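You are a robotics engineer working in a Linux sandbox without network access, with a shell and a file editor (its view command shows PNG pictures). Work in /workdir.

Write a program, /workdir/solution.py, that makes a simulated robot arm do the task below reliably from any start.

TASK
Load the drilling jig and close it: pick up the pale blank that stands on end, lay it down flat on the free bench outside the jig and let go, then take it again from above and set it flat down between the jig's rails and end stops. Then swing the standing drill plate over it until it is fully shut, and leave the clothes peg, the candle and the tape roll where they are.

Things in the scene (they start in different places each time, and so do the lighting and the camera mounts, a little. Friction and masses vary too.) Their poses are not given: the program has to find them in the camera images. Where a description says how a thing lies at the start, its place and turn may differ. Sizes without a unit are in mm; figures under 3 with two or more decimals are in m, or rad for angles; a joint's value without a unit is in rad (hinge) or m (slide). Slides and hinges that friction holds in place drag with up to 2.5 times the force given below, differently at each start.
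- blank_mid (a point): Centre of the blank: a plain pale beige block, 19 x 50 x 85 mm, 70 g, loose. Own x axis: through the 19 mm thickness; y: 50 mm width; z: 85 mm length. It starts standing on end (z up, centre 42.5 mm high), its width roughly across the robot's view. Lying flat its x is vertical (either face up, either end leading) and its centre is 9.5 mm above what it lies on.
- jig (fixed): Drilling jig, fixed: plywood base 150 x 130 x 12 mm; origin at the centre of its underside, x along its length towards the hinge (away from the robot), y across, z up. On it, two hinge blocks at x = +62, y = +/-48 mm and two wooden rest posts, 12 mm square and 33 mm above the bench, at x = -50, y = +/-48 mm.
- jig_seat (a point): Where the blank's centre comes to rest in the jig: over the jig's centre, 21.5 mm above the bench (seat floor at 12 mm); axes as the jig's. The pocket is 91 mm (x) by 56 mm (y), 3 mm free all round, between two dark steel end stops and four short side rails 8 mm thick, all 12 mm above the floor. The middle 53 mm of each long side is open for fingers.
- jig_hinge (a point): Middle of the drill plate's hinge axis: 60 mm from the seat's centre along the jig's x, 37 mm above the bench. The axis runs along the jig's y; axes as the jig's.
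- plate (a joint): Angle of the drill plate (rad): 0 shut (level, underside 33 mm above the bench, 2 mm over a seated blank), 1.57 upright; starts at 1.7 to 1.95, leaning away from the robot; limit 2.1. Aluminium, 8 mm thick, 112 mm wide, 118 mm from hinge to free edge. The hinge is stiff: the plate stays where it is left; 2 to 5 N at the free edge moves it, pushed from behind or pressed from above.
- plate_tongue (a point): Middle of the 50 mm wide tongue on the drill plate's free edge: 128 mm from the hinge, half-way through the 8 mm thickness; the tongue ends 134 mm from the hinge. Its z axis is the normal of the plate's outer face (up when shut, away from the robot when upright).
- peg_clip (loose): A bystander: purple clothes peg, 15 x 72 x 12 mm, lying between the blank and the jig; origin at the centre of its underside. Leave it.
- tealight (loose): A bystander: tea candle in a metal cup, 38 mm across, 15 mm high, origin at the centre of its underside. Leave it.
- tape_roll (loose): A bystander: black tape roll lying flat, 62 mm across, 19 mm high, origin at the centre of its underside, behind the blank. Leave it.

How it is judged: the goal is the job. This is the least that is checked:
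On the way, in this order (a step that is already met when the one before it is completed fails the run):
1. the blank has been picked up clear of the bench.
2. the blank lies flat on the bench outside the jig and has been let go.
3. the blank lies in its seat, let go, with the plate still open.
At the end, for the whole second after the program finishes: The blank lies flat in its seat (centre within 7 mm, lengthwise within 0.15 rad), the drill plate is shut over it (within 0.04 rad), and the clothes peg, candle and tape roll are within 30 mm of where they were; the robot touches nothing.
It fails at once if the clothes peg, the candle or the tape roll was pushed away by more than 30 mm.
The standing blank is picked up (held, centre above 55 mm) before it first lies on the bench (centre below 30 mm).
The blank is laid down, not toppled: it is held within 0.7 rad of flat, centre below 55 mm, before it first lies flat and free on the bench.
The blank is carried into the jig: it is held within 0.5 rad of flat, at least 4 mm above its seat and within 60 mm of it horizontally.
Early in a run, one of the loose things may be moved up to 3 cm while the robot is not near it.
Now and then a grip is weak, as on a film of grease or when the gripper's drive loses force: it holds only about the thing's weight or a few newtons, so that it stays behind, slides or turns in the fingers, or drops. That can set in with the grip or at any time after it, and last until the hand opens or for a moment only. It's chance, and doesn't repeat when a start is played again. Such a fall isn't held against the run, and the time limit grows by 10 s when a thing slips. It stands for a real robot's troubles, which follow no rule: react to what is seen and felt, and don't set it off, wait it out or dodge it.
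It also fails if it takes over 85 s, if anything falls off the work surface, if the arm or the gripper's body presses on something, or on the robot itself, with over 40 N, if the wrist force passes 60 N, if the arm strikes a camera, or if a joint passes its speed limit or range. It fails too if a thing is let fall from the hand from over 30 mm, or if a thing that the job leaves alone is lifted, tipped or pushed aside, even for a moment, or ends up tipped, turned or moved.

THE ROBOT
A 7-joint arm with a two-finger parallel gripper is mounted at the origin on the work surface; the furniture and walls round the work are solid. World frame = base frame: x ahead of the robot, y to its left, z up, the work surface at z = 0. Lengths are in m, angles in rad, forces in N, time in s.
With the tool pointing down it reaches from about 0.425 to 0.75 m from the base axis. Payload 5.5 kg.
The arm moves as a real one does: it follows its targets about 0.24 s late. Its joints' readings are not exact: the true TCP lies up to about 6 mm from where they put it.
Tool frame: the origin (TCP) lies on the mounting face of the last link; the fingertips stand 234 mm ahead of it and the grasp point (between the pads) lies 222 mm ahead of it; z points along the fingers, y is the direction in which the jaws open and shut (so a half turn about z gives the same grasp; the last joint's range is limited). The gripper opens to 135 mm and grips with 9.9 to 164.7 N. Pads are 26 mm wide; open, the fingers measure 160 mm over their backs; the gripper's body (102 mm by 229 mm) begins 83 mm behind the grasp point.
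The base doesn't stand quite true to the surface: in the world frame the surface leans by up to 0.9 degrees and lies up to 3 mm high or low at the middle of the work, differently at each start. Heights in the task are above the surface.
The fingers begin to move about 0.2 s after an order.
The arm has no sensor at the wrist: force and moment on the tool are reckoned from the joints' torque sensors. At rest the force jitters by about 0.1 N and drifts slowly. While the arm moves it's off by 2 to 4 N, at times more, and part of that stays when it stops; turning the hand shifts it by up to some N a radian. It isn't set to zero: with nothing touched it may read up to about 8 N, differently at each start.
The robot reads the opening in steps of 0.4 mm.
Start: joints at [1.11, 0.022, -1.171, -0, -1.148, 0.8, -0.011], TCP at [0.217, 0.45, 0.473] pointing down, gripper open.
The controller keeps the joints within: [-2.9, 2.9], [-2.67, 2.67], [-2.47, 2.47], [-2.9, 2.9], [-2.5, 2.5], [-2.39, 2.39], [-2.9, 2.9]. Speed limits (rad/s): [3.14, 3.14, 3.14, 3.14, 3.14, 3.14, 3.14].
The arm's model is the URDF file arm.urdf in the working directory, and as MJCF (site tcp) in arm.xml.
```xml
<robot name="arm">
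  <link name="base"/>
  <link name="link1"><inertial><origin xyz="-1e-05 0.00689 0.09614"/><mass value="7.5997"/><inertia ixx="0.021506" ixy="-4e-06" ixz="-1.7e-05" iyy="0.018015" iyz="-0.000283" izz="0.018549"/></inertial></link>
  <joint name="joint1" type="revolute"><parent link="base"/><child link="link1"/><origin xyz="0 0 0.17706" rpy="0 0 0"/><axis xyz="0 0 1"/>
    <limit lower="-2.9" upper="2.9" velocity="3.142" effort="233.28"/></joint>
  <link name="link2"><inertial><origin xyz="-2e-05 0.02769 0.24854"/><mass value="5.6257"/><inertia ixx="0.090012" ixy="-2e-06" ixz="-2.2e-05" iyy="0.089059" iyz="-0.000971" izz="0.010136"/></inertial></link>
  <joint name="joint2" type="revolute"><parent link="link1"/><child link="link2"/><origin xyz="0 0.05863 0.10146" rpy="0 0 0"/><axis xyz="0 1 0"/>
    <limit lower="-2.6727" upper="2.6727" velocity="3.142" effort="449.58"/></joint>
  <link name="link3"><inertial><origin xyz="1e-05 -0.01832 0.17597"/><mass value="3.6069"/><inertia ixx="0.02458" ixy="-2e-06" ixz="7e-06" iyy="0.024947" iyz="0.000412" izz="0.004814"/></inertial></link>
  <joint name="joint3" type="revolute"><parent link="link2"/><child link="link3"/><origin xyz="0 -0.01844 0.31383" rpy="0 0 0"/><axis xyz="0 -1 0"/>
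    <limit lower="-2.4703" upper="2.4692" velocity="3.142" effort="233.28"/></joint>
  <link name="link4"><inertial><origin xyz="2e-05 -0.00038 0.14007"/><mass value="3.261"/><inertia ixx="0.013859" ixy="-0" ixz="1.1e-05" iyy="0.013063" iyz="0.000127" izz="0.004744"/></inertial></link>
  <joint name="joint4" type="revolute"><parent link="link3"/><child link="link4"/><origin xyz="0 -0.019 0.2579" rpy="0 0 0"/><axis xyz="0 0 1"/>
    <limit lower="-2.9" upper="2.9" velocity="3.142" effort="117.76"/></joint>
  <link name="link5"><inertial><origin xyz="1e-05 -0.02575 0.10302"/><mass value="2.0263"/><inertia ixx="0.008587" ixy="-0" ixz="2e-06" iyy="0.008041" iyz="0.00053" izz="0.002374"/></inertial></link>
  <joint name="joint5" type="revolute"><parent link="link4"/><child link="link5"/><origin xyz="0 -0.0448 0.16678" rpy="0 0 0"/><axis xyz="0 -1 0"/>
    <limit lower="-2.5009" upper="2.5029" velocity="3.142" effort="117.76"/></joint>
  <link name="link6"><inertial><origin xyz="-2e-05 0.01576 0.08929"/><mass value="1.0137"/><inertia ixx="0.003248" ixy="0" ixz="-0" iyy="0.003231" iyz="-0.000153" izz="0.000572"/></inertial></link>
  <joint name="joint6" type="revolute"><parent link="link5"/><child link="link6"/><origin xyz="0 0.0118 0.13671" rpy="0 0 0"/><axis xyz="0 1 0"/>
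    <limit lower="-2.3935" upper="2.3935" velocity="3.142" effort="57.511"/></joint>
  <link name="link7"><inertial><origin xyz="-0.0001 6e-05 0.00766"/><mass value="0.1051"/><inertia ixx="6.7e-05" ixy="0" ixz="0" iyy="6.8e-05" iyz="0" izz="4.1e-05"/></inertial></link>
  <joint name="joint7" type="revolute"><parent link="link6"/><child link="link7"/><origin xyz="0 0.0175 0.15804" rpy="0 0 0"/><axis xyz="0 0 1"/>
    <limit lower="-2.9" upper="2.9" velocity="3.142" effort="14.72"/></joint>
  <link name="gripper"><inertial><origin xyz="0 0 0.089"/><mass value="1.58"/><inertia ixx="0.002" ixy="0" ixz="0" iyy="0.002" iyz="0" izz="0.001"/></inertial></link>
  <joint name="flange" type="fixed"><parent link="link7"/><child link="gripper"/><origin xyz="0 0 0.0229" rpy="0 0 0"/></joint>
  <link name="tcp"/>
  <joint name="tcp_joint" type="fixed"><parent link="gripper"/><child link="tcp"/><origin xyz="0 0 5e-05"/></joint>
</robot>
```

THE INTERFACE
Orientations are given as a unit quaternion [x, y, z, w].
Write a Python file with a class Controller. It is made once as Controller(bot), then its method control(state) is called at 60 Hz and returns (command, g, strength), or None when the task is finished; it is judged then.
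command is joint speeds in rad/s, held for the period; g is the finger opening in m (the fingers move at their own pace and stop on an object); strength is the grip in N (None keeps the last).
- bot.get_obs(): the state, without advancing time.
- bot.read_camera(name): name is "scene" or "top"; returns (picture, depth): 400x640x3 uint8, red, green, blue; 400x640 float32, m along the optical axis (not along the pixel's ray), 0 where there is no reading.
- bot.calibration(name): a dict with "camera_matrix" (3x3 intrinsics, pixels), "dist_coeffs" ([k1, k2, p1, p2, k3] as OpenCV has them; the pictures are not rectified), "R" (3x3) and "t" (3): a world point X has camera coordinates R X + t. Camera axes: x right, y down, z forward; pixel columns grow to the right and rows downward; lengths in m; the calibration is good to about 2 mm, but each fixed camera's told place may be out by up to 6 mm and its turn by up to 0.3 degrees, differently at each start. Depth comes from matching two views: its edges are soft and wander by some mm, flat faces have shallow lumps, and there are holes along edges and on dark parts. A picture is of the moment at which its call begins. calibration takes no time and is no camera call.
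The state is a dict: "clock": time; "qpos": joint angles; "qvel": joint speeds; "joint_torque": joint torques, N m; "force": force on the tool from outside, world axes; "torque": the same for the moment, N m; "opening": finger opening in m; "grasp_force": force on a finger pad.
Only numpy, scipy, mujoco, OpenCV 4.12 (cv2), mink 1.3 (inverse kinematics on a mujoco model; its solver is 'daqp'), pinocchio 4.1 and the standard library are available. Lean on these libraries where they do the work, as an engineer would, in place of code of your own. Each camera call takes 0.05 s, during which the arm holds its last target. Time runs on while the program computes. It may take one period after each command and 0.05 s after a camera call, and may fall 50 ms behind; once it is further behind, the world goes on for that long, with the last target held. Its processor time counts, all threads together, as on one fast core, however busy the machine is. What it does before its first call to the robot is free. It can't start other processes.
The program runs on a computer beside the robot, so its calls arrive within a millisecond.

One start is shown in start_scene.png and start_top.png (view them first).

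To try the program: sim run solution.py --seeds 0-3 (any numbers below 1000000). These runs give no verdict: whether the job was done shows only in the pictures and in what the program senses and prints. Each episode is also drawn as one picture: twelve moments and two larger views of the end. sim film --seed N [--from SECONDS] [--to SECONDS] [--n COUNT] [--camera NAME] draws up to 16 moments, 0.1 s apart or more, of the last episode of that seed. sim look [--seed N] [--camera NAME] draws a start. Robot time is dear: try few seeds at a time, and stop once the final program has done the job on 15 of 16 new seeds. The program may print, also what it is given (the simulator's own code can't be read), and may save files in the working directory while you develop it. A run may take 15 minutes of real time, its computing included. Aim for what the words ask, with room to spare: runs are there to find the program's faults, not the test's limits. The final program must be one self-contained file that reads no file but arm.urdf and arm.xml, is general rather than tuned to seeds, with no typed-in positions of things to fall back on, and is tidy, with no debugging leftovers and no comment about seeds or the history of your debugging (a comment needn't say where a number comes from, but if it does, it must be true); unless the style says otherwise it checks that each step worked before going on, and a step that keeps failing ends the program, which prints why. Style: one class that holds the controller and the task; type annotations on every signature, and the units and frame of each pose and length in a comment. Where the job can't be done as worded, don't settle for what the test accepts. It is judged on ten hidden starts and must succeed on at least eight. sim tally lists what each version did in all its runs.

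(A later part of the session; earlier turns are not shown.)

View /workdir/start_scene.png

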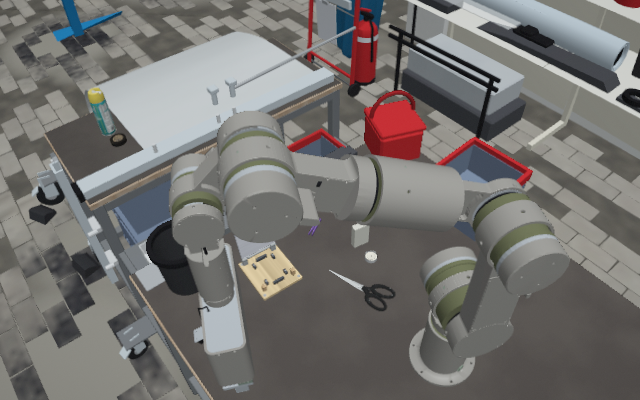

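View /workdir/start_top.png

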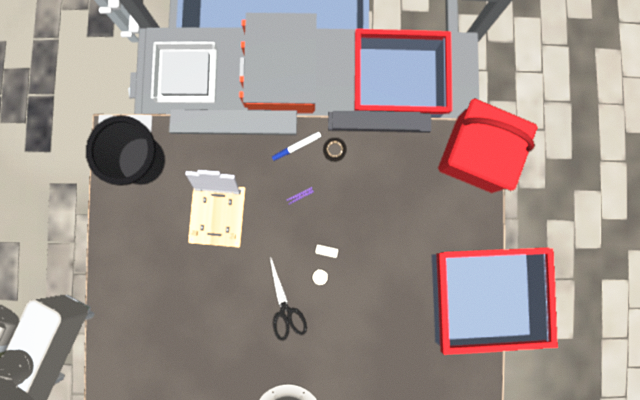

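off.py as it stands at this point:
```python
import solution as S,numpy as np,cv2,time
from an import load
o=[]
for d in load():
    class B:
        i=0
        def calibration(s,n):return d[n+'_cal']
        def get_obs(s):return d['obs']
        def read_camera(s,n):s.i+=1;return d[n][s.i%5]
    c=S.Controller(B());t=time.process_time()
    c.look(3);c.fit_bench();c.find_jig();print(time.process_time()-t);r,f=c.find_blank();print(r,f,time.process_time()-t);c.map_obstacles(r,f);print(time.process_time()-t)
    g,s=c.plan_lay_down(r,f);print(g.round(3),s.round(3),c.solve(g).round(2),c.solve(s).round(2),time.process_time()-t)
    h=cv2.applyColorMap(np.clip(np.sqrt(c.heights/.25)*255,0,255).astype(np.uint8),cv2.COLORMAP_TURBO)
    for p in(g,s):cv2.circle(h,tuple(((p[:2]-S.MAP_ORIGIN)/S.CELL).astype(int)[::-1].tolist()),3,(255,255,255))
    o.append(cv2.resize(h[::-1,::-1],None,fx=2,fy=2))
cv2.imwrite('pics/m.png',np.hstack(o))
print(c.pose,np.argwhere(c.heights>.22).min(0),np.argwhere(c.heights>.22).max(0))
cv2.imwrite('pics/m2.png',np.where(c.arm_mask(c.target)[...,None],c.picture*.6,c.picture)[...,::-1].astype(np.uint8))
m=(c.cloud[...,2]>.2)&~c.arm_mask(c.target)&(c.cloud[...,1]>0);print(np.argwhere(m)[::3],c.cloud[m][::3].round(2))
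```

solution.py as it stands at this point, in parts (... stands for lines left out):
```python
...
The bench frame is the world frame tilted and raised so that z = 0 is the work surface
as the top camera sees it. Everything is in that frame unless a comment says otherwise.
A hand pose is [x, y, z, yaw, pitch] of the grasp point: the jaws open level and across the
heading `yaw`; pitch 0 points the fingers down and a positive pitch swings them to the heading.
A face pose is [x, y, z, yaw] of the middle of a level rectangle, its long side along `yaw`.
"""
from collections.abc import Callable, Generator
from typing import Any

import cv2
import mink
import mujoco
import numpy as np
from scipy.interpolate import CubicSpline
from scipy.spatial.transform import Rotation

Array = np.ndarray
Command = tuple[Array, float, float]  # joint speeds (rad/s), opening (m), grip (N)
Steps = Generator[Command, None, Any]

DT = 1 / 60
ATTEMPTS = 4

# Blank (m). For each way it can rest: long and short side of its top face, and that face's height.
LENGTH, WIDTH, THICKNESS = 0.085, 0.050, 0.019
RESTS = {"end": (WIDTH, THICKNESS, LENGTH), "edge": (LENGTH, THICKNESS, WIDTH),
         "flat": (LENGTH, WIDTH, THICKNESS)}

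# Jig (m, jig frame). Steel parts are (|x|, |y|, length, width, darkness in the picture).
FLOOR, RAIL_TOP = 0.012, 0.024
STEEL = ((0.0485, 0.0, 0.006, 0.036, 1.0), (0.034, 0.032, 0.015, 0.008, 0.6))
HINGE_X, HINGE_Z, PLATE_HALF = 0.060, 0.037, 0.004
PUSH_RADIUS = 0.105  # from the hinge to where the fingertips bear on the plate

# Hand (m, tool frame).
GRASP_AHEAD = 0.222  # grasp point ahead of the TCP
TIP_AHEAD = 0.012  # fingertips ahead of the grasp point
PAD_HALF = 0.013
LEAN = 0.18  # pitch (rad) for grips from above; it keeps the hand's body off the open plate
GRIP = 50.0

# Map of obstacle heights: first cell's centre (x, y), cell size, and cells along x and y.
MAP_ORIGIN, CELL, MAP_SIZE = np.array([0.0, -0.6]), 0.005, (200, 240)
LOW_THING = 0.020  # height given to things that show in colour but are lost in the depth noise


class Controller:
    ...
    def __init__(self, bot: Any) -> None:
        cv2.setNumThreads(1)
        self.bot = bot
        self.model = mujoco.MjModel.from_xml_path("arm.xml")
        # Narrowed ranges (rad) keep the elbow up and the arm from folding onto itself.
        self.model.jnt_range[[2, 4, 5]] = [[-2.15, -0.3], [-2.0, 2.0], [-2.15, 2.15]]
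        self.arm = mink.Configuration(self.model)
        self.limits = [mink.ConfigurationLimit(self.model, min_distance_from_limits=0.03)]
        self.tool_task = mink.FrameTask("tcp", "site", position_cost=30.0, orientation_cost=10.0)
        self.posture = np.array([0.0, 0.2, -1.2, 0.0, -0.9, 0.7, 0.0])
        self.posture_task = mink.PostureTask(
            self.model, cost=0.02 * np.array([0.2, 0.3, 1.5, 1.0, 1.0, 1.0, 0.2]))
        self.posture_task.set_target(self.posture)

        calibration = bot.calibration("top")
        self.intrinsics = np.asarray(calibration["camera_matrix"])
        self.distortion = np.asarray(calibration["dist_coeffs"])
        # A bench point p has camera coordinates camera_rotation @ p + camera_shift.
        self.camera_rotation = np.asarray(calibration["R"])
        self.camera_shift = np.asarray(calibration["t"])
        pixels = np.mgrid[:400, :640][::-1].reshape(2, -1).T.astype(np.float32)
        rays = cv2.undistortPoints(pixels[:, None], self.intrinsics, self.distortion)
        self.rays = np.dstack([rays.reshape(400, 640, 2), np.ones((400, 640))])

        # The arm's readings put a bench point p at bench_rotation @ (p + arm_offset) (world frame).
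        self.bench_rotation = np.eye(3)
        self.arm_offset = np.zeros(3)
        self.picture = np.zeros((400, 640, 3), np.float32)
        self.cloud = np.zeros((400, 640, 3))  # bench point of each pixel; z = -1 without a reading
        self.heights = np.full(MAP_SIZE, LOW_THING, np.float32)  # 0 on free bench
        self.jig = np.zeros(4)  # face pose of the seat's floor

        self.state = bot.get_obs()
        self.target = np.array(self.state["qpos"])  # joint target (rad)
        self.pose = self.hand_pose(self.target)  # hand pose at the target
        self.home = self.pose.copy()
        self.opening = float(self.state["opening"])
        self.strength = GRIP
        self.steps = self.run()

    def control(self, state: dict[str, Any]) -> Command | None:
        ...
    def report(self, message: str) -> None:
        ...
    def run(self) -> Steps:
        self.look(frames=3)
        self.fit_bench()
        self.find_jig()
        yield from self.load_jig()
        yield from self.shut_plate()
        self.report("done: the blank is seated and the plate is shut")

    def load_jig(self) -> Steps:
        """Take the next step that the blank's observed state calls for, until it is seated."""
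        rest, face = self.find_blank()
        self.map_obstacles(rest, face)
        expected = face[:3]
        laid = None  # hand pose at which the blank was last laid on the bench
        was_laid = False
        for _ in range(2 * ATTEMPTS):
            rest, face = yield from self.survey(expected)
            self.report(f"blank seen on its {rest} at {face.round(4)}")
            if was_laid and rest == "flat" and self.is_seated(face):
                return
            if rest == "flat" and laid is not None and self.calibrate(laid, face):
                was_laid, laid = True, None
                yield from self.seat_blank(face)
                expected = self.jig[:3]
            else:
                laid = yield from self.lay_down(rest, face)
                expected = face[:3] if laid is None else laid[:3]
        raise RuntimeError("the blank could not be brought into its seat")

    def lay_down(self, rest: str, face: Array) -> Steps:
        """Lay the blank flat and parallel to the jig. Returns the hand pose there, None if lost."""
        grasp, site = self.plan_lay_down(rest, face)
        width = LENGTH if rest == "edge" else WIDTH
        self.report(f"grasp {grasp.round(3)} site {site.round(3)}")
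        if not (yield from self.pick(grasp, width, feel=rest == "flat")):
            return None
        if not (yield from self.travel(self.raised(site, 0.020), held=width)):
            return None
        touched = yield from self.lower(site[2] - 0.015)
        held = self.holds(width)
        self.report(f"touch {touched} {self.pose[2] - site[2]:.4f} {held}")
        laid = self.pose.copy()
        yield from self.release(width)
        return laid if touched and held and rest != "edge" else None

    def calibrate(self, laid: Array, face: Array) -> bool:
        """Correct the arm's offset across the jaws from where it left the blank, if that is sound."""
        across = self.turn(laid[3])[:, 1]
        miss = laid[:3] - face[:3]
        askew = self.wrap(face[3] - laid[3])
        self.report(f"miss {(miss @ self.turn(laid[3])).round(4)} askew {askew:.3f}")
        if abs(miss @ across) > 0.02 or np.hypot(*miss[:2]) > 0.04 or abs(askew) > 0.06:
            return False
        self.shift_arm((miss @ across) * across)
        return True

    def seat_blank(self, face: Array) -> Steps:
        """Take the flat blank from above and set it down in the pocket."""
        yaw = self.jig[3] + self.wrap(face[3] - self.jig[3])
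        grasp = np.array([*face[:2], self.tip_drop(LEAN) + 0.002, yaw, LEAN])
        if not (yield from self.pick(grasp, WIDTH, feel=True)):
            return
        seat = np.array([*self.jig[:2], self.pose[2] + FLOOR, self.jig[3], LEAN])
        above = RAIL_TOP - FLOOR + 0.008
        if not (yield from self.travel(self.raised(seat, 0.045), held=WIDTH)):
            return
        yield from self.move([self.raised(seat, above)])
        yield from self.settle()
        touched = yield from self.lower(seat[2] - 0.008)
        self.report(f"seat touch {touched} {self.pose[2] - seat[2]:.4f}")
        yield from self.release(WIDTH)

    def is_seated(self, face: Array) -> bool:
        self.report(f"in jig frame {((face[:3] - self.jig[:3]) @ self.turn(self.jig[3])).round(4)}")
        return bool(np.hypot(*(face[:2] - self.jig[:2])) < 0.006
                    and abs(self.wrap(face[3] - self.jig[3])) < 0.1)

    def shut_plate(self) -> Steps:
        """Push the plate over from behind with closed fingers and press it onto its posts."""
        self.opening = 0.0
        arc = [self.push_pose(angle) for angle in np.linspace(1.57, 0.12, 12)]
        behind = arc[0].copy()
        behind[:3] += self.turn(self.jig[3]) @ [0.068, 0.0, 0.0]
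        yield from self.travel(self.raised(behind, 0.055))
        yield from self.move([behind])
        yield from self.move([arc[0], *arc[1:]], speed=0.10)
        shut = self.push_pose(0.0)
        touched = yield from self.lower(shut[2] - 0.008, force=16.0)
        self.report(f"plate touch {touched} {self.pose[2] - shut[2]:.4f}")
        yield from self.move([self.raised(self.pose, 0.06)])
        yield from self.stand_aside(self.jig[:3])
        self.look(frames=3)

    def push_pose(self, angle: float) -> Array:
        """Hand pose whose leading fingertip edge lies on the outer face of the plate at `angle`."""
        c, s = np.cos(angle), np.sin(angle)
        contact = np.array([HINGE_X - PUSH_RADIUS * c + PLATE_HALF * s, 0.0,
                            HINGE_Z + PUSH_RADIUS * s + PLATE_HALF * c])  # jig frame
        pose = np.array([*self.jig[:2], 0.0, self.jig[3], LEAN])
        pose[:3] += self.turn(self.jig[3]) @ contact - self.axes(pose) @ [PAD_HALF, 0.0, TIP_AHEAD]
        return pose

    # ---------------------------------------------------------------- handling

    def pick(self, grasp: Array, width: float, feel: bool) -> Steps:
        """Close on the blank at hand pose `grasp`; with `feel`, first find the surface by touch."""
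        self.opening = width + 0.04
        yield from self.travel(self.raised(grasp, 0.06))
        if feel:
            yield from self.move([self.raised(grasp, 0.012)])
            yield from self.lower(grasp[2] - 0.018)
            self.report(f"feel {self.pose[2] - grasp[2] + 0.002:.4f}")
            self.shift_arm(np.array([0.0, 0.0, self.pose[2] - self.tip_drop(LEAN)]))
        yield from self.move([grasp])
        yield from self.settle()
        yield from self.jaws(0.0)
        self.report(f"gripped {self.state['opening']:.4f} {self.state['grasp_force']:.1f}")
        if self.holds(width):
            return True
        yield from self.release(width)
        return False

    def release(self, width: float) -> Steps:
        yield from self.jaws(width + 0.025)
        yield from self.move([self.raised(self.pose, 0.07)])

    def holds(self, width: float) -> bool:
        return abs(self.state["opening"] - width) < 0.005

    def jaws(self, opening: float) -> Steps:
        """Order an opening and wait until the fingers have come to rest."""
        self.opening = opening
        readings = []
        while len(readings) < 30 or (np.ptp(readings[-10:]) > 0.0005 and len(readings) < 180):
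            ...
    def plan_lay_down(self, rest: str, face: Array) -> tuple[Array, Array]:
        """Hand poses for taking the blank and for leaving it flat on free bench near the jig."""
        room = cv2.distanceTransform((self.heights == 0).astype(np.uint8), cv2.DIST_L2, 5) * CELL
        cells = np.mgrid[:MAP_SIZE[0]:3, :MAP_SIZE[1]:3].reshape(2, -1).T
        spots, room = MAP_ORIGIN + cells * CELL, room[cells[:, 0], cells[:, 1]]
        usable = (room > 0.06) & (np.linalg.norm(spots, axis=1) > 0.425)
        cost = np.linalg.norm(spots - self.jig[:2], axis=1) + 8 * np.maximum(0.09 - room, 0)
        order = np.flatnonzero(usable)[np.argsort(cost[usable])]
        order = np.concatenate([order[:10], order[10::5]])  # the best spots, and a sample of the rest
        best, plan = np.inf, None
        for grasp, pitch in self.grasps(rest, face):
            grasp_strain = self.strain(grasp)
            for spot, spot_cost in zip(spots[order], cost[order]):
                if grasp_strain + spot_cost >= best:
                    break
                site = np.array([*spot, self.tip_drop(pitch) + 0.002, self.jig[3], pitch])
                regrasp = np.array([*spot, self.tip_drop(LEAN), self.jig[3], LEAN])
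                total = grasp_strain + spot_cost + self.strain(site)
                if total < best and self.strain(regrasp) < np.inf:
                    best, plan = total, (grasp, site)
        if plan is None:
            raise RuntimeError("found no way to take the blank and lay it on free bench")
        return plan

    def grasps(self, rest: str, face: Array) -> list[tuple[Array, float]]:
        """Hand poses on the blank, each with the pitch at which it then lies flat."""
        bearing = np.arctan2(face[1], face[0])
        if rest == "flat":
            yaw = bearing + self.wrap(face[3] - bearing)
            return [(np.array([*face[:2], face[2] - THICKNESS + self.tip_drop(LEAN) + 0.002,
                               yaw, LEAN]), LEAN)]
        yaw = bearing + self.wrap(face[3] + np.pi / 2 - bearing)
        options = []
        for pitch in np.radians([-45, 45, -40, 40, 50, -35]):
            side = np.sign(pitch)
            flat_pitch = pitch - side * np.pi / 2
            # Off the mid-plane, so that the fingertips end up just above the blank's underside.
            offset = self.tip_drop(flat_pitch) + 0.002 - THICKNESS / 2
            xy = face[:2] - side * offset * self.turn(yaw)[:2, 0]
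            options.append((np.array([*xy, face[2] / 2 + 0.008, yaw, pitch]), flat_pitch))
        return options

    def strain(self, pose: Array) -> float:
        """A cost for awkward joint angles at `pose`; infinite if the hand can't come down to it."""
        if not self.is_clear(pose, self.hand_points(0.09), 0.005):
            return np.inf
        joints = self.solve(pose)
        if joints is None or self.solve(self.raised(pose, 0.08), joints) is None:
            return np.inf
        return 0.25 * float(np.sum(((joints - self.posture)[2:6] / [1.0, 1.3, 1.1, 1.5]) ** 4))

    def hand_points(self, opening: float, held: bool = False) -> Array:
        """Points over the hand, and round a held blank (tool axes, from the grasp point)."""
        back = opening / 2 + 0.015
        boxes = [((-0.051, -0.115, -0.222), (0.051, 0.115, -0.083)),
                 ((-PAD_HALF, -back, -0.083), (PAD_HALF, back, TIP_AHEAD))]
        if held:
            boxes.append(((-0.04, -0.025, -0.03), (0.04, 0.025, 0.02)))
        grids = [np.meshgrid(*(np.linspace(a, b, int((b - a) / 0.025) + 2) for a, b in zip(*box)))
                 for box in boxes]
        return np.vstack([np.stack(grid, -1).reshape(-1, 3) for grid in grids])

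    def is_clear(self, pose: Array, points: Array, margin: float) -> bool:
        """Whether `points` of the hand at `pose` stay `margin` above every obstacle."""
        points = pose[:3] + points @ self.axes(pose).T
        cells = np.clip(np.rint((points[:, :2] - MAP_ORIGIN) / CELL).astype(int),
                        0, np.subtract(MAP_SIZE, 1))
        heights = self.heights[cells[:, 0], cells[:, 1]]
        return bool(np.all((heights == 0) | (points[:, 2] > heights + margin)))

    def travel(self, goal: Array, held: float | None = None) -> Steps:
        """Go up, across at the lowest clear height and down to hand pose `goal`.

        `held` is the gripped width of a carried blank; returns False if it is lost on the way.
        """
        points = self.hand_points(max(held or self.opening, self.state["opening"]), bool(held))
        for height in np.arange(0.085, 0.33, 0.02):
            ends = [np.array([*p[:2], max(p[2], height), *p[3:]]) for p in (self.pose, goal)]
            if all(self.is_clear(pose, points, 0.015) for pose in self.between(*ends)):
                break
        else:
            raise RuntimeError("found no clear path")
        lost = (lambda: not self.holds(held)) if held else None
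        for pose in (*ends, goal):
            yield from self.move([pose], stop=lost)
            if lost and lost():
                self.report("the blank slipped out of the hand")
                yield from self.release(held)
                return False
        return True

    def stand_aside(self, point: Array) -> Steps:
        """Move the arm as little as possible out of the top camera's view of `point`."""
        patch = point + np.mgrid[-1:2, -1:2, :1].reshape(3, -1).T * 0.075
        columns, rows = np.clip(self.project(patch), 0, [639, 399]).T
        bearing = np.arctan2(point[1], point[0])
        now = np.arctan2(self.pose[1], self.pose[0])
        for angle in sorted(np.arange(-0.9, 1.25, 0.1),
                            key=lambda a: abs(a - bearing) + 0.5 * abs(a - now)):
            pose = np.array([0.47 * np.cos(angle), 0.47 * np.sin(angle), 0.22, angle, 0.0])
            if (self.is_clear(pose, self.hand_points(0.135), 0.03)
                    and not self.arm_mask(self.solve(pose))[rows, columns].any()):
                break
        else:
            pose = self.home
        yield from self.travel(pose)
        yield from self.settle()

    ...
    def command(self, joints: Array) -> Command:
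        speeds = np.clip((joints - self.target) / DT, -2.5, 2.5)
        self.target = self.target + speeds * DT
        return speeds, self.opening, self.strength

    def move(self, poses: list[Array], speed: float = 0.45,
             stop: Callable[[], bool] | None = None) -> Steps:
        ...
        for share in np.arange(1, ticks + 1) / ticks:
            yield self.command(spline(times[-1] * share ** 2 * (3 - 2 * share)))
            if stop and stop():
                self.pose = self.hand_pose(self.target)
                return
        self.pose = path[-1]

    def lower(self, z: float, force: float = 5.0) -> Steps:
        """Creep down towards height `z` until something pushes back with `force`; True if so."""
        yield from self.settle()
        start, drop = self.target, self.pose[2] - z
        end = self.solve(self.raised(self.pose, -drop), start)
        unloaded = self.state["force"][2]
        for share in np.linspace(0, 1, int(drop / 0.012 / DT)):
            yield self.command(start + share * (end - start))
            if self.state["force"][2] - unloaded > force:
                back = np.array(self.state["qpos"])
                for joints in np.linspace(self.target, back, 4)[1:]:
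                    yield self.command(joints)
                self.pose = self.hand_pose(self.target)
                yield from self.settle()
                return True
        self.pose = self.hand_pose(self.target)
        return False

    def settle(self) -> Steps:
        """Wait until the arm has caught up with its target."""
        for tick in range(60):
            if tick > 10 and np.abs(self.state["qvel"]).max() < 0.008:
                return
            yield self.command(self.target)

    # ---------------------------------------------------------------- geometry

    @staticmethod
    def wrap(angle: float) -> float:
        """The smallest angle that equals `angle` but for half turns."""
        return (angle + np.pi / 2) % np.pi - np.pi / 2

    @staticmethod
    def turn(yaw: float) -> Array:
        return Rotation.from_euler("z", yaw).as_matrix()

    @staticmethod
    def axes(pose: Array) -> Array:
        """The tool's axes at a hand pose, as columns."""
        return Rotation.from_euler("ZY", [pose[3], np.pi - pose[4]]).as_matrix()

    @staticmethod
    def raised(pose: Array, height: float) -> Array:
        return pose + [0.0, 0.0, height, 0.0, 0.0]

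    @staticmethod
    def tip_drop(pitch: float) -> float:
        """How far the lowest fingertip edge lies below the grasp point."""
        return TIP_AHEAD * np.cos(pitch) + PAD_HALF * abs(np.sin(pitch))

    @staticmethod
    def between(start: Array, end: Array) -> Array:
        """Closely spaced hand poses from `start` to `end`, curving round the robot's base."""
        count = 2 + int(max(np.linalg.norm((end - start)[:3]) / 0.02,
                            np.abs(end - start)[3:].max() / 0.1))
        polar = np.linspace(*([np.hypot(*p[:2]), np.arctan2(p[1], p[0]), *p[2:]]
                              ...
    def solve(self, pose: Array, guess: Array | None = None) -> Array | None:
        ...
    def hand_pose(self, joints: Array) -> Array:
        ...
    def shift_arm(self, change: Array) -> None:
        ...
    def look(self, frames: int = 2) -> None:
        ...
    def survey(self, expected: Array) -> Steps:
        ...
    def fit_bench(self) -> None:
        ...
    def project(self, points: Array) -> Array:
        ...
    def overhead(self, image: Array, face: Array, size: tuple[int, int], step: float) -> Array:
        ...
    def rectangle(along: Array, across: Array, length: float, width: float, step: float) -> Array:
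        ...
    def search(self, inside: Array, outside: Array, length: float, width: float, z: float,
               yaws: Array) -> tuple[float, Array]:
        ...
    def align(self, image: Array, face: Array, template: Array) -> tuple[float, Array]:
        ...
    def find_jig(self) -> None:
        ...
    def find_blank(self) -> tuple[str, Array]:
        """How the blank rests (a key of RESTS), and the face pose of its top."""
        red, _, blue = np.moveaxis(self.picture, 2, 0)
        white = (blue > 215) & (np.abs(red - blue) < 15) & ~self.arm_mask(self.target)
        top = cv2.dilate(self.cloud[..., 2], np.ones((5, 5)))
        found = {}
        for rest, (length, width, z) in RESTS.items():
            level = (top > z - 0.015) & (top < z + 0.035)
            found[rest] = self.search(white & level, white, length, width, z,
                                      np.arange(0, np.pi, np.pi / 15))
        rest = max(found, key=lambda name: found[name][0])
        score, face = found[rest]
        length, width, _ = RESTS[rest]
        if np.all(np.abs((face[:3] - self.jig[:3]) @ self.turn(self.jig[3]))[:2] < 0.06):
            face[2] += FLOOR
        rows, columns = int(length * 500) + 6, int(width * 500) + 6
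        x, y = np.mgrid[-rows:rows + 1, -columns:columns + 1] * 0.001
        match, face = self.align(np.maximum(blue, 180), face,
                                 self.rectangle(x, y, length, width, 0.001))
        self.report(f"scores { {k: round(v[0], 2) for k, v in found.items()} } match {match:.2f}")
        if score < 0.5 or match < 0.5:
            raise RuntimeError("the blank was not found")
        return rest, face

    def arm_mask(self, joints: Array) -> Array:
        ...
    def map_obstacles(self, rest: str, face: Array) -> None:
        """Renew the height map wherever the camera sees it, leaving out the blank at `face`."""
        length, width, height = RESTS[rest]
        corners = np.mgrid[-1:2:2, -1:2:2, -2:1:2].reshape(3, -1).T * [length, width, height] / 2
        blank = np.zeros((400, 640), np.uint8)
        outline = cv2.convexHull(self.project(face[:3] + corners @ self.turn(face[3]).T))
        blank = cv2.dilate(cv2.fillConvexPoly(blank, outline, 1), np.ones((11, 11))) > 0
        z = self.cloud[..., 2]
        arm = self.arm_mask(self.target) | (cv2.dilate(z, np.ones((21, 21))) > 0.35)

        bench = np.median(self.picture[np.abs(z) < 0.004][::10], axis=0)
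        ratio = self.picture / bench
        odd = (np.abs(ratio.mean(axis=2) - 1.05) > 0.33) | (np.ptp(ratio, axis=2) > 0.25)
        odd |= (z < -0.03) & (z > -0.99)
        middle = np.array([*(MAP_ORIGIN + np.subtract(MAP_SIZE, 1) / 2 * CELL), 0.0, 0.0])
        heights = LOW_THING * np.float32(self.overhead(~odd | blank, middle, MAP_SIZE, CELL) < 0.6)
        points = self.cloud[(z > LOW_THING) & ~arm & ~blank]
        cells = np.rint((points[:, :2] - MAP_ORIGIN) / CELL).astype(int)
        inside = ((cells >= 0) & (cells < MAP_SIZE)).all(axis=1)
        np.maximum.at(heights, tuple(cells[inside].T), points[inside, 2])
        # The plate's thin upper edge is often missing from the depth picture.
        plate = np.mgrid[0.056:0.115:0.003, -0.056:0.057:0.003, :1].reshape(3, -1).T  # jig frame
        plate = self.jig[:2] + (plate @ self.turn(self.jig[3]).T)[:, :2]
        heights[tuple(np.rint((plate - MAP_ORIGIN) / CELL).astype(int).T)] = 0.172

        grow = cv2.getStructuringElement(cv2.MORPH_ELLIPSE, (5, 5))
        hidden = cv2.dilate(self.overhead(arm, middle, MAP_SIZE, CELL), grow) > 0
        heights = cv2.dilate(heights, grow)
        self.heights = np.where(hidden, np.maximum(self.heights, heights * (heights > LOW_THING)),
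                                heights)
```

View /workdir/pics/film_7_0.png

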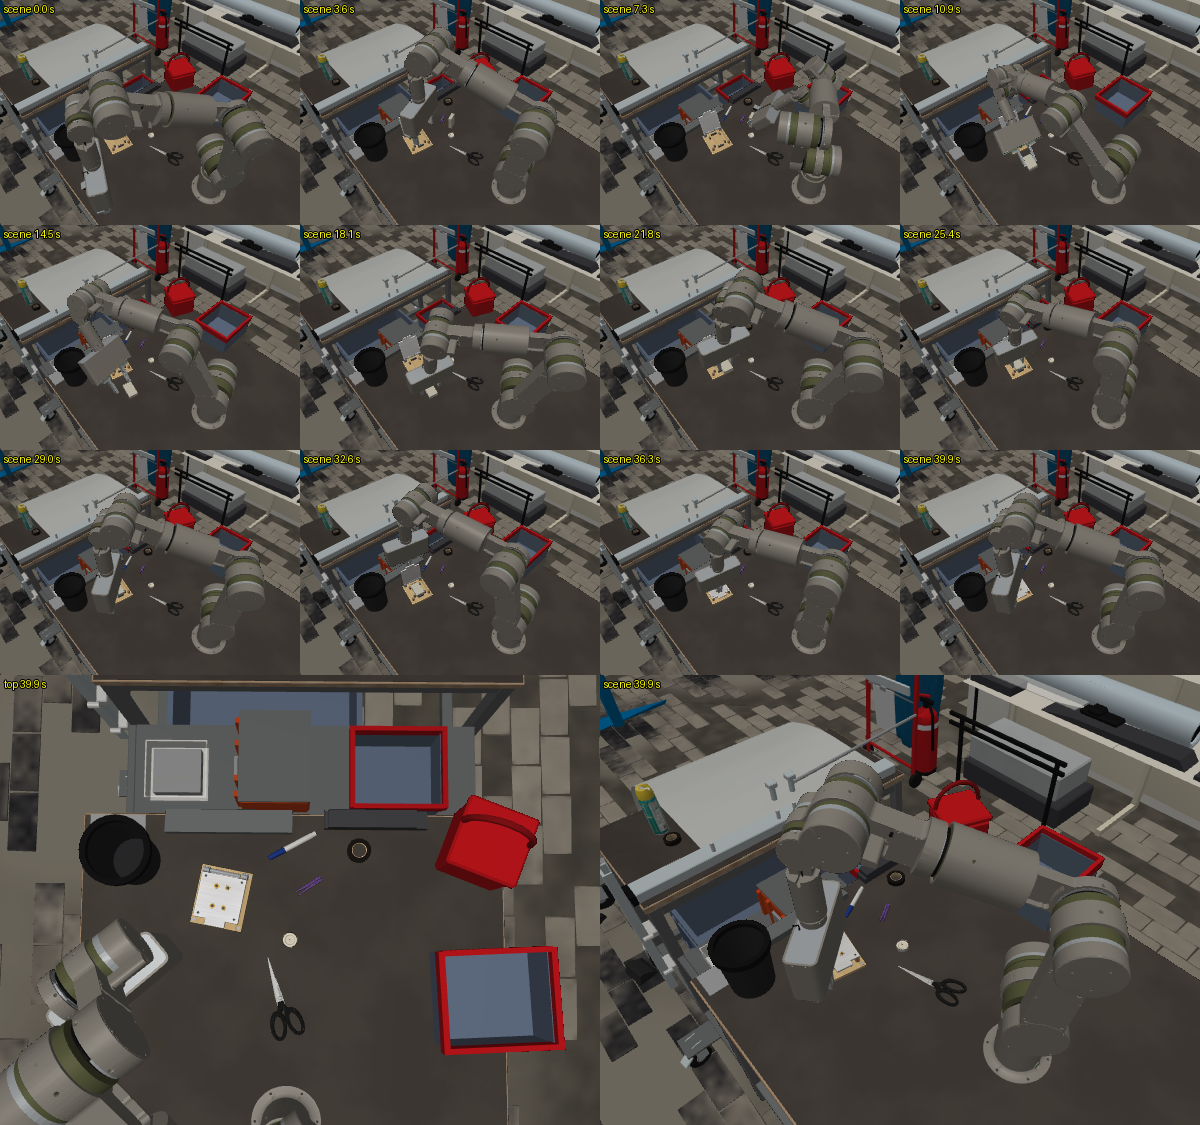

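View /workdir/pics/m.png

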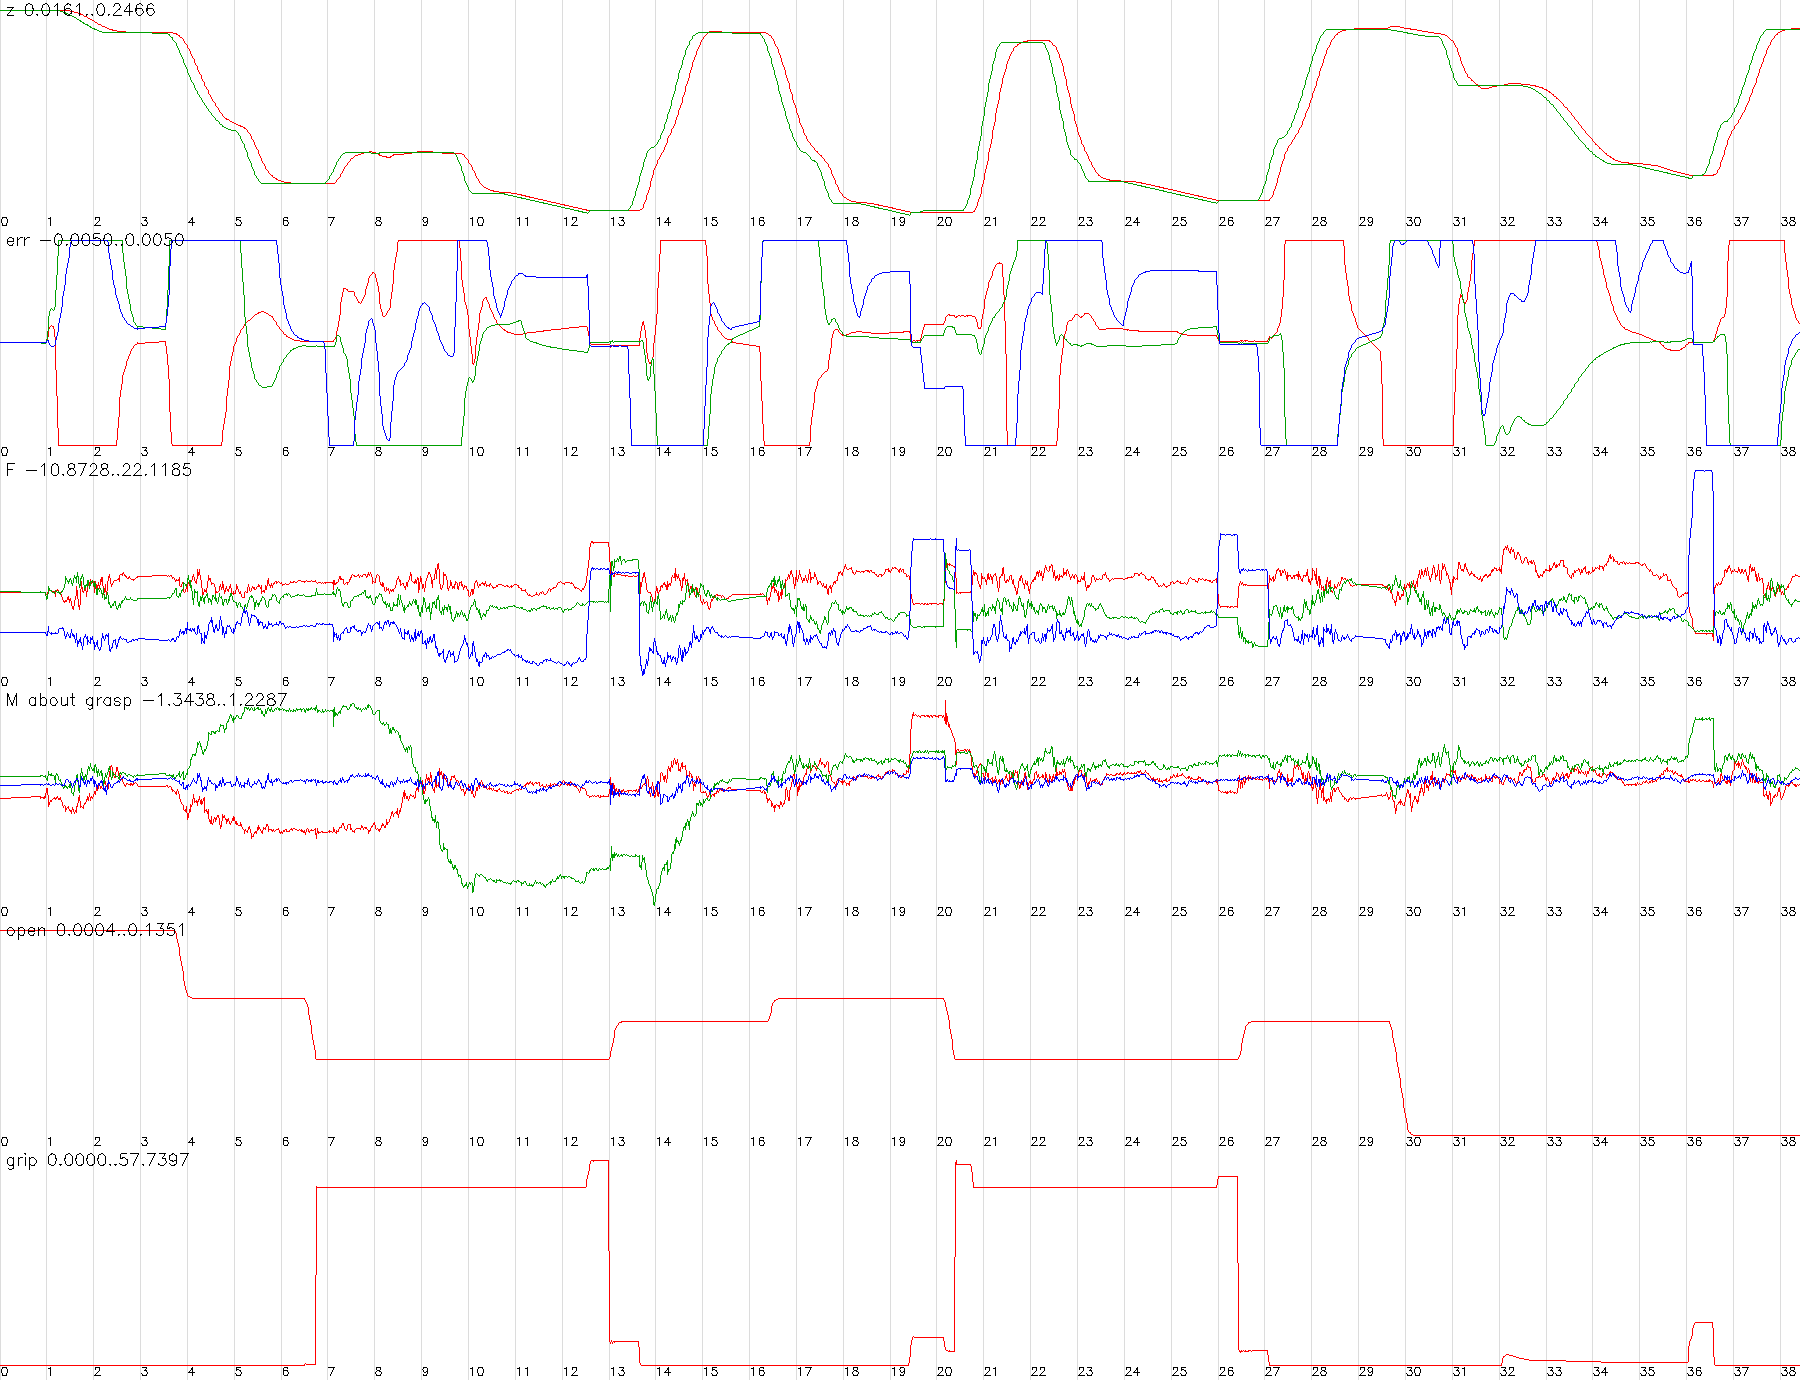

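```bash
cd /workdir; python3 - <<'E'
s=open('solution.py').read()
def rep(a,b):
    global s
    assert s.count(a)==1,a
    s=s.replace(a,b)
def block(a,b,new):
    global s
    i=s.index(a);j=s.index(b,i);s=s[:i]+new+s[j:]
block("    def load_jig(","    def push_pose(",'''    def load_jig(self) -> Steps:
        """Take the next step that the blank's observed state calls for, until it is seated."""
        rest, face = self.find_blank()
        self.map_obstacles(rest, face)
        calibrated = False
        for _ in range(MAX_HANDLINGS):
            rest, face = yield from self.survey(face[:3] if self.left is None else self.left[:3])
            self.report(f"blank seen: {rest} at {face.round(4)}")
            on_bench = rest == "flat" and not self.over_jig(face)
            if calibrated and rest == "flat" and self.is_seated(face):
                return
            if on_bench and self.left is not None:
                calibrated |= self.calibrate(face)
            self.left = None
            if calibrated and on_bench and abs(self.wrap(face[3] - self.jig[3])) < 0.2:
                yield from self.seat_blank(face)
            else:
                yield from self.lay_down(rest, face)
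        raise RuntimeError("the blank could not be brought into its seat")

    def lay_down(self, rest: str, face: Array) -> Steps:
        """Pick the blank up however it rests and lay it flat on the bench, parallel to the jig."""
        grasp, site = self.plan_lay_down(rest, face)
        self.report(f"grasp {grasp.round(3)} site {site.round(3)}")
        if (yield from self.pick(rest, face, grasp)):
            yield from self.put_down(site)

    def put_down(self, site: Array) -> Steps:
        """Lower the held blank onto the bench at hand pose `site` and let go."""
        if not (yield from self.travel(self.raised(site, 0.05))):
            return
        # A blank that has turned in the fingers lands early, and is pressed on until it is flat.
        yield from self.lower(site[2] + 0.014, speed=0.035, force=10.0)
        touched = (yield from self.lower(site[2] - 0.016)) is not None
        self.report(f"touch {touched} {self.pose[2] - site[2]:.4f} {self.holds()}")
        if touched and self.holds():
            self.left = self.held_centre()
        yield from self.release()

    def calibrate(self, face: Array) -> bool:
        """Correct the arm's offset by where the blank was left and is seen; False if it moved."""
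        axes = self.turn(self.left[3])
        along, across, _ = (self.left[:3] - face[:3]) @ axes
        askew = self.wrap(face[3] - self.left[3])
        self.report(f"miss {along:.4f} {across:.4f} askew {askew:.3f}")
        if abs(across) > 0.02 or abs(askew) > 0.05:
            return False
        # The jaws centre the blank across; along them its place in the hand is only roughly known.
        self.shift_arm(axes @ [0.5 * along if abs(along) < 0.02 else 0.0, across, 0.0])
        return True

    def seat_blank(self, face: Array) -> Steps:
        """Take the flat blank from above and set it down in the pocket, feeling for the floor."""
        grasp = np.array([*face[:2], self.tip_drop(LEAN) + TIP_GAP,
                          self.jig[3] + self.wrap(face[3] - self.jig[3]), LEAN])
        if not (yield from self.pick("flat", face, grasp)):
            return
        seat = np.array([*self.jig[:2], self.gripped_at[2] + FLOOR, self.jig[3], LEAN])
        approach = self.raised(seat, 0.045)
        approach[:3] -= 0.03 * self.turn(self.jig[3])[:, 0]
        if not (yield from self.travel(approach)):
            return
        for _ in range(ATTEMPTS):
            above = self.raised(seat, RAIL_TOP - FLOOR + 0.008)
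            yield from self.move([above], speed=0.1)
            contact = yield from self.lower(seat[2] - 0.008)
            short = self.pose[2] - seat[2]
            self.report(f"seat touch {contact} {short:.4f} {self.holds()}")
            if contact is None or not self.holds() or short < 0.0035:
                self.left = self.jig.copy()
                self.floor_felt = contact is not None and self.holds()
                yield from self.release()
                return
            self.report("the blank landed short of the floor; shifting away from the contact")
            yield from self.move([above])
            seat[:2] -= 0.003 * contact / np.linalg.norm(contact)
        yield from self.move([approach], speed=0.1)
        yield from self.put_down(grasp)

    def over_jig(self, face: Array) -> bool:
        x, y, _ = (face[:3] - self.jig[:3]) @ self.turn(self.jig[3])
        return abs(x) < 0.085 and abs(y) < 0.075

    def is_seated(self, face: Array) -> bool:
        """Whether the blank lies in the pocket; judged more strictly if it was not felt to land."""
        offset = ((face[:3] - self.jig[:3]) @ self.turn(self.jig[3]))[:2]
        self.report(f"in jig frame {offset.round(4)}")
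        return bool(np.abs(offset).max() < (0.0045 if self.floor_felt else 0.0025)
                    and abs(self.wrap(face[3] - self.jig[3])) < (0.1 if self.floor_felt else 0.04))

    def shut_plate(self) -> Steps:
        """Push the plate over from behind with closed fingers and press it onto its posts."""
        arc = [self.push_pose(angle) for angle in np.linspace(np.pi / 2, 0.12, 12)]
        shut = self.push_pose(0.0)
        behind = arc[0].copy()
        behind[:3] += 0.068 * self.turn(self.jig[3])[:, 0]
        self.opening = 0.0
        for _ in range(2):
            yield from self.travel(self.raised(behind, 0.055))
            yield from self.settle()
            yield from self.move([behind], speed=0.15)
            unloaded = self.state["force"]
            yield from self.move(arc, speed=0.08,
                                 stop=lambda: np.linalg.norm(self.state["force"] - unloaded) > 28)
            contact = None
            if self.pose[2] < arc[-2][2]:
                contact = yield from self.lower(shut[2] - 0.008, force=13.0)
            short = self.pose[2] - shut[2]
            self.report(f"plate touch {contact} {short:.4f}")
            yield from self.move([self.raised(self.pose, 0.06)])
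            yield from self.stand_aside(self.jig[:3])
            self.look()
            outer_half = self.overhead(self.cloud[..., 2], self.jig + [0, 0, 0.03, 0], (18, 18), 0.005)
            seen_at = np.median(outer_half[:9])
            self.report(f"plate seen {seen_at:.4f}")
            if contact is not None and short < 0.004 and abs(seen_at - HINGE_Z - PLATE_HALF) < 0.012:
                return
            self.report("the plate is not shut yet")
        raise RuntimeError("the plate would not shut")

''')
block("    def pick(","    def jaws(",'''    def pick(self, rest: str, face: Array, grasp: Array) -> Steps:
        """Grip the blank at hand pose `grasp` and lift it; True if it came along."""
        self.width = LENGTH if rest == "edge" else WIDTH
        self.opening = self.width + JAW_ROOM
        self.floor_felt = False
        yield from self.travel(self.raised(grasp, 0.08 if rest == "end" else 0.05))
        yield from self.settle()
        if rest == "flat":
            yield from self.feel_down(grasp, self.over_jig(face))
        else:
            yield from self.move([grasp], speed=0.2)
        yield from self.settle()
        yield from self.jaws(0.0)
        self.report(f"gripped {self.state['opening']:.4f} {self.state['grasp_force']:.1f}")
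        if self.holds() and self.state["grasp_force"] > GRIP / 2:
            self.gripped_at = self.hand_pose(self.state["qpos"])
            self.load = (self.blank_points(rest, face) - self.gripped_at[:3]) @ self.axes(grasp)
            yield from self.move([self.raised(self.pose, 0.062)], speed=0.15)
            yield from self.settle()
            if self.holds():
                return True
        self.report("the grip failed")
        yield from self.release()
        return False

    def feel_down(self, grasp: Array, over_jig: bool) -> Steps:
        """Touch down with the open fingers beside the flat blank, then lift them just clear."""
        yield from self.move([self.raised(grasp, 0.011)], speed=0.15)
        contact = yield from self.lower(self.tip_drop(grasp[4]) - 0.014)
        tips = self.pose[2] - self.tip_drop(grasp[4])
        self.report(f"feel {tips:.4f}")
        if contact is not None and not over_jig and tips < 0.012:
            self.shift_arm(np.array([0.0, 0.0, tips]))
        # The joints stick for the first 2 mm or so of a reversal.
        yield from self.move([self.raised(self.pose, TIP_GAP + 0.002)])

    def release(self) -> Steps:
        self.load = None
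        yield from self.jaws(self.width + 0.025)
        yield from self.move([self.raised(self.pose, 0.07)], speed=0.2)

    def holds(self) -> bool:
        return abs(self.state["opening"] - self.width) < 0.005

    def held_centre(self) -> Array:
        """[x, y, z, yaw] of the held blank's centre, by the arm's readings."""
        pose = self.hand_pose(self.state["qpos"])
        x, _, z = self.load.mean(axis=0)
        return np.array([*(pose[:3] + self.axes(pose) @ [x, 0.0, z]), pose[3]])

''')
block("        if rest == \"flat\":\n            yaw = bearing","    def strain(",'''        if rest == "flat":
            yaw = bearing + self.wrap(face[3] - bearing)
            # Over the jig the fingers start above the rest posts and feel their way down.
            z = self.tip_drop(LEAN) + (0.036 if self.over_jig(face) else TIP_GAP)
            return [(np.array([*(face[:2] + shift * self.turn(yaw)[:2, 0]), z, yaw, LEAN]), LEAN)
                    for shift in (0.0, -0.012, 0.012, -0.024, 0.024)]
        yaw = bearing + self.wrap(face[3] + np.pi / 2 - bearing)
        options = []
        for pitch in np.radians([-45, 45, -40, 40, 50, -35]):
            side = np.sign(pitch)
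            flat_pitch = pitch - side * np.pi / 2
            # Off the mid-plane, so that the fingertips end up just above the blank's underside.
            offset = self.tip_drop(flat_pitch) + TIP_GAP - THICKNESS / 2
            xy = face[:2] - side * offset * self.turn(yaw)[:2, 0]
            z = max(face[2] / 2 + 0.004, 0.035)
            options.append((np.array([*xy, z, yaw, pitch]), flat_pitch))
        return options

''')
rep("self.tip_drop(pitch) + 0.002, self.jig[3], pitch]","self.tip_drop(pitch) + TIP_GAP, self.jig[3], pitch]")
rep("            grasp_strain = self.strain(grasp)\n","""            off_centre = np.linalg.norm(grasp[:2] - face[:2])
            grasp_cost = self.strain(grasp, LENGTH if rest == "edge" else WIDTH) + 5 * off_centre
""")
s=s.replace("grasp_strain","grasp_cost").replace("self.strain(site)","self.strain(site, WIDTH)").replace("self.strain(regrasp)","self.strain(regrasp, WIDTH)")
rep("def strain(self, pose: Array) -> float:","def strain(self, pose: Array, width: float) -> float:")
rep("self.hand_points(0.09), 0.005","self.hand_points(width + JAW_ROOM), 0.005")
block("    def hand_points(","    def is_clear(",'''    @staticmethod
    @cache
    def hand_points(opening: float) -> Array:
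        """Points over the wrist, the hand's body and the fingers (tool axes, from the grasp point)."""
        inner, outer = opening / 2, opening / 2 + 0.013
        boxes = [((-0.05, -0.05, -0.46), (0.05, 0.05, -GRASP_AHEAD)),
                 ((-0.051, -0.115, -GRASP_AHEAD), (0.051, 0.115, -0.083)),
                 ((-PAD_HALF, inner, -0.083), (PAD_HALF, outer, TIP_AHEAD)),
                 ((-PAD_HALF, -outer, -0.083), (PAD_HALF, -inner, TIP_AHEAD))]
        grids = [np.meshgrid(*(np.linspace(a, b, int((b - a) / 0.025) + 2) for a, b in zip(*box)))
                 for box in boxes]
        return np.vstack([np.stack(grid, -1).reshape(-1, 3) for grid in grids])

    def blank_points(self, rest: str, face: Array) -> Array:
        """Points through the blank whose top is at `face`."""
        grid = np.mgrid[-0.5:0.5:5j, -0.5:0.5:3j, -1:0:3j].reshape(3, -1).T
        return face[:3] + (grid * RESTS[rest]) @ self.turn(face[3]).T

''')
block("    def travel(","    def stand_aside(",'''    def travel(self, goal: Array) -> Steps:
        """Go up, across at the lowest clear height and down to hand pose `goal`.

        Returns False if a carried blank is lost on the way.
        """
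        carrying = self.load is not None
        points = self.hand_points(self.width if carrying else self.opening)
        if carrying:
            points = np.vstack([points, self.load])
        for height in np.arange(0.065, 0.33, 0.015):
            ends = [np.array([*p[:2], max(p[2], height), *p[3:]]) for p in (self.pose, goal)]
            if all(self.is_clear(pose, points, 0.015) for pose in self.between(*ends)):
                break
        else:
            raise RuntimeError("found no clear path")
        for pose in (*ends, goal):
            yield from self.move([pose], speed=0.3 if carrying else 0.45,
                                 stop=lambda: carrying and not self.holds())
            if carrying and not self.holds():
                self.report("the blank slipped out of the hand")
                yield from self.release()
                return False
        return True

''')
block("    def lower(","    def settle(",'''    def lower(self, z: float, speed: float = 0.013, force: float = 6.0) -> Steps:
        """Creep down towards height `z` until the upward force steps by `force`.

        Returns the contact's (x, y) from the grasp point, or None if nothing was met.
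        """
        yield from self.settle()
        start, drop = self.target, self.pose[2] - z
        end = self.solve(self.raised(self.pose, -drop), start)
        if end is None:
            raise RuntimeError("the surface is out of reach")
        wrenches = []
        for share in np.linspace(0, 1, max(int(drop / speed / DT), 2)):
            yield self.command(start + share * (end - start))
            wrenches.append(self.wrench())
            before = np.mean(wrenches[-20:][:5], axis=0)  # a recent reading, as the sensing drifts
            if wrenches[-1][2] - before[2] > force or wrenches[-1][2] - wrenches[0][2] > 24:
                for joints in np.linspace(self.target, self.state["qpos"], 3)[1:]:
                    yield self.command(joints)
                self.pose = self.hand_pose(self.target)
                yield from self.settle()
                _, _, push, about_x, about_y, _ = self.wrench() - before
                return np.array([-about_y, about_x]) / max(push, force)
        self.pose = self.hand_pose(self.target)
        return None

    def wrench(self) -> Array:
        """Force on the tool and its moment about the grasp point (N, N m; world axes)."""
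        force, lever = self.state["force"], GRASP_AHEAD * self.axes(self.pose)[:, 2]
        return np.concatenate([force, self.state["torque"] - np.cross(lever, force)])

''')
rep('''        length, width, height = RESTS[rest]
        corners = np.mgrid[-1:2:2, -1:2:2, -2:1:2].reshape(3, -1).T * [length, width, height] / 2
''','')
rep("self.project(face[:3] + corners @ self.turn(face[3]).T)","self.project(self.blank_points(rest, face))")
rep("if np.all(np.abs((face[:3] - self.jig[:3]) @ self.turn(self.jig[3]))[:2] < 0.06):","if self.over_jig(face):")
rep("ATTEMPTS = 4\n","MAX_HANDLINGS = 8  # looks at the blank before giving up\nATTEMPTS = 4  # tries to enter the pocket with one grip\n")
rep("GRIP = 50.0\n","""TIP_GAP = 0.003  # fingertips above the underside of a flat blank
JAW_ROOM = 0.034  # opening beyond the gripped width when coming down on the blank
GRIP = 30.0  # N
""")
rep("from typing","from functools import cache\nfrom typing")
rep('''        self.strength = GRIP
''','''        self.width = WIDTH  # of the blank between the jaws
        self.gripped_at = self.pose.copy()  # hand pose at the last grip
        self.load: Array | None = None  # points of the held blank (tool axes, from the grasp point)
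        self.left: Array | None = None  # [x, y, z, yaw] at which the blank was last set down
        self.floor_felt = False  # whether it was felt to land on the seat's floor
''')
rep("self.opening, self.strength","self.opening, GRIP")
open('solution.py','w').write(s)
E
python3 off.py | head -12; cat solution.py devtail.py > dev.py; sim run dev.py --seeds 1-4 | grep -v scores
```

```text
  0.0 s  jig [0.5234 0.0898 0.012  0.0647] match 0.97
0.9291539259999997
  0.0 s  scores {'end': 0.79, 'edge': 0.58, 'flat': 0.31} match 0.98
end [ 0.48189925 -0.13680793  0.085       1.31285116] 1.6348336190000001
1.6873227069999999
[ 0.493 -0.14   0.046 -0.258 -0.785] [0.465 0.405 0.021 0.065 0.785] [-0.28  1.01 -0.62 -0.01 -0.65  1.64 -0.03] [ 1.33  0.01 -2.06 -0.93 -0.97  0.04  1.76] 2.1876850670000003
  0.0 s  jig [0.5735 0.2147 0.012  0.2272] match 0.97
0.7026843909999991
  0.0 s  scores {'end': 0.9, 'edge': 0.57, 'flat': 0.28} match 0.99
end [ 0.49405666 -0.20548509  0.085       1.07031228] 1.4021338369999992
1.45367187
[ 0.504 -0.211  0.046 -0.5   -0.698] [0.465 0.435 0.021 0.227 0.873] [-0.44  1.04 -0.55  0.05 -0.57  1.69  0.08] [ 1.38  0.04 -2.12 -1.08 -1.12 -0.23  1.84] 1.7298811259999995
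seed 1: ran (24.78 s, 2.68 s of it while the program computed)
  peaks (forces smoothed over 0.04 s; joint_speed as a share of its limit): {'wrist_N': 13.39, 'joint_speed': 0.46}
  printed:
      0.2 s  jig [0.5735 0.2147 0.012  0.2272] match 0.97
      4.0 s  blank seen: end at [ 0.4941 -0.2055  0.085   1.073 ]
      4.0 s  grasp [ 0.504 -0.211  0.046 -0.498 -0.698] site [0.45  0.42  0.021 0.227 0.873]
      8.6 s  gripped 0.0493 29.9
     17.8 s  touch True -0.0033 True
    Stopped at 23.1 s: the blank was not found
    /workdir/data/r_19890319.pkl
seed 2: ran (10.86 s, 1.82 s of it while the program computed)
  peaks (forces smoothed over 0.04 s; joint_speed as a share of its limit): {'wrist_N': 2.31, 'joint_speed': 0.42}
  printed:
      0.1 s  jig [ 0.5311  0.217   0.012  -0.1591] match 0.96
      3.8 s  blank seen: end at [ 0.5281 -0.1704  0.085   0.9851]
      3.8 s  grasp [ 0.537 -0.177  0.046 -0.586 -0.611] site [ 0.465  0.405  0.021 -0.159  0.96 ]
      8.3 s  gripped 0.0497 30.0
    Stopped at 9.6 s: hand pose [ 0.537 -0.177  0.226 -0.586 -0.611] is out of reach
    /workdir/data/r_19870949.pkl
seed 3: ran (11.22 s, 2.13 s of it while the program computed)
  peaks (forces smoothed over 0.04 s; joint_speed as a share of its limit): {'wrist_N': 2.37, 'joint_speed': 0.44}
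  printed:
      0.2 s  jig [0.5235 0.0898 0.012  0.0647] match 0.97
      3.9 s  blank seen: end at [ 0.5028 -0.1451  0.085   1.3166]
      3.9 s  grasp [ 0.514 -0.148  0.046 -0.254 -0.785] site [0.465 0.405 0.021 0.065 0.785]
      8.6 s  gripped 0.0497 30.0
    Stopped at 9.9 s: hand pose [ 0.514 -0.148  0.167 -0.254 -0.785] is out of reach
    /workdir/data/r_19870957.pkl
seed 4: ran (5.47 s, 1.82 s of it while the program computed)
  peaks (forces smoothed over 0.04 s; joint_speed as a share of its limit): {'wrist_N': 1.67, 'joint_speed': 0.27}
  printed:
      0.1 s  jig [ 0.4477  0.166   0.012  -0.1685] match 0.96
      3.6 s  blank seen: end at [ 0.4798 -0.0471  0.085   1.7662]
    Stopped at 3.6 s: found no way to take the blank and lay it on free bench
    /workdir/data/r_19864694.pkl
seed 1 drawn, picture: /workdir/pics/film_11_1.png
seed 2 drawn, picture: /workdir/pics/film_11_2.png
seed 3 drawn, picture: /workdir/pics/film_11_3.png
seed 4 drawn, picture: /workdir/pics/film_11_4.png
4 run
```

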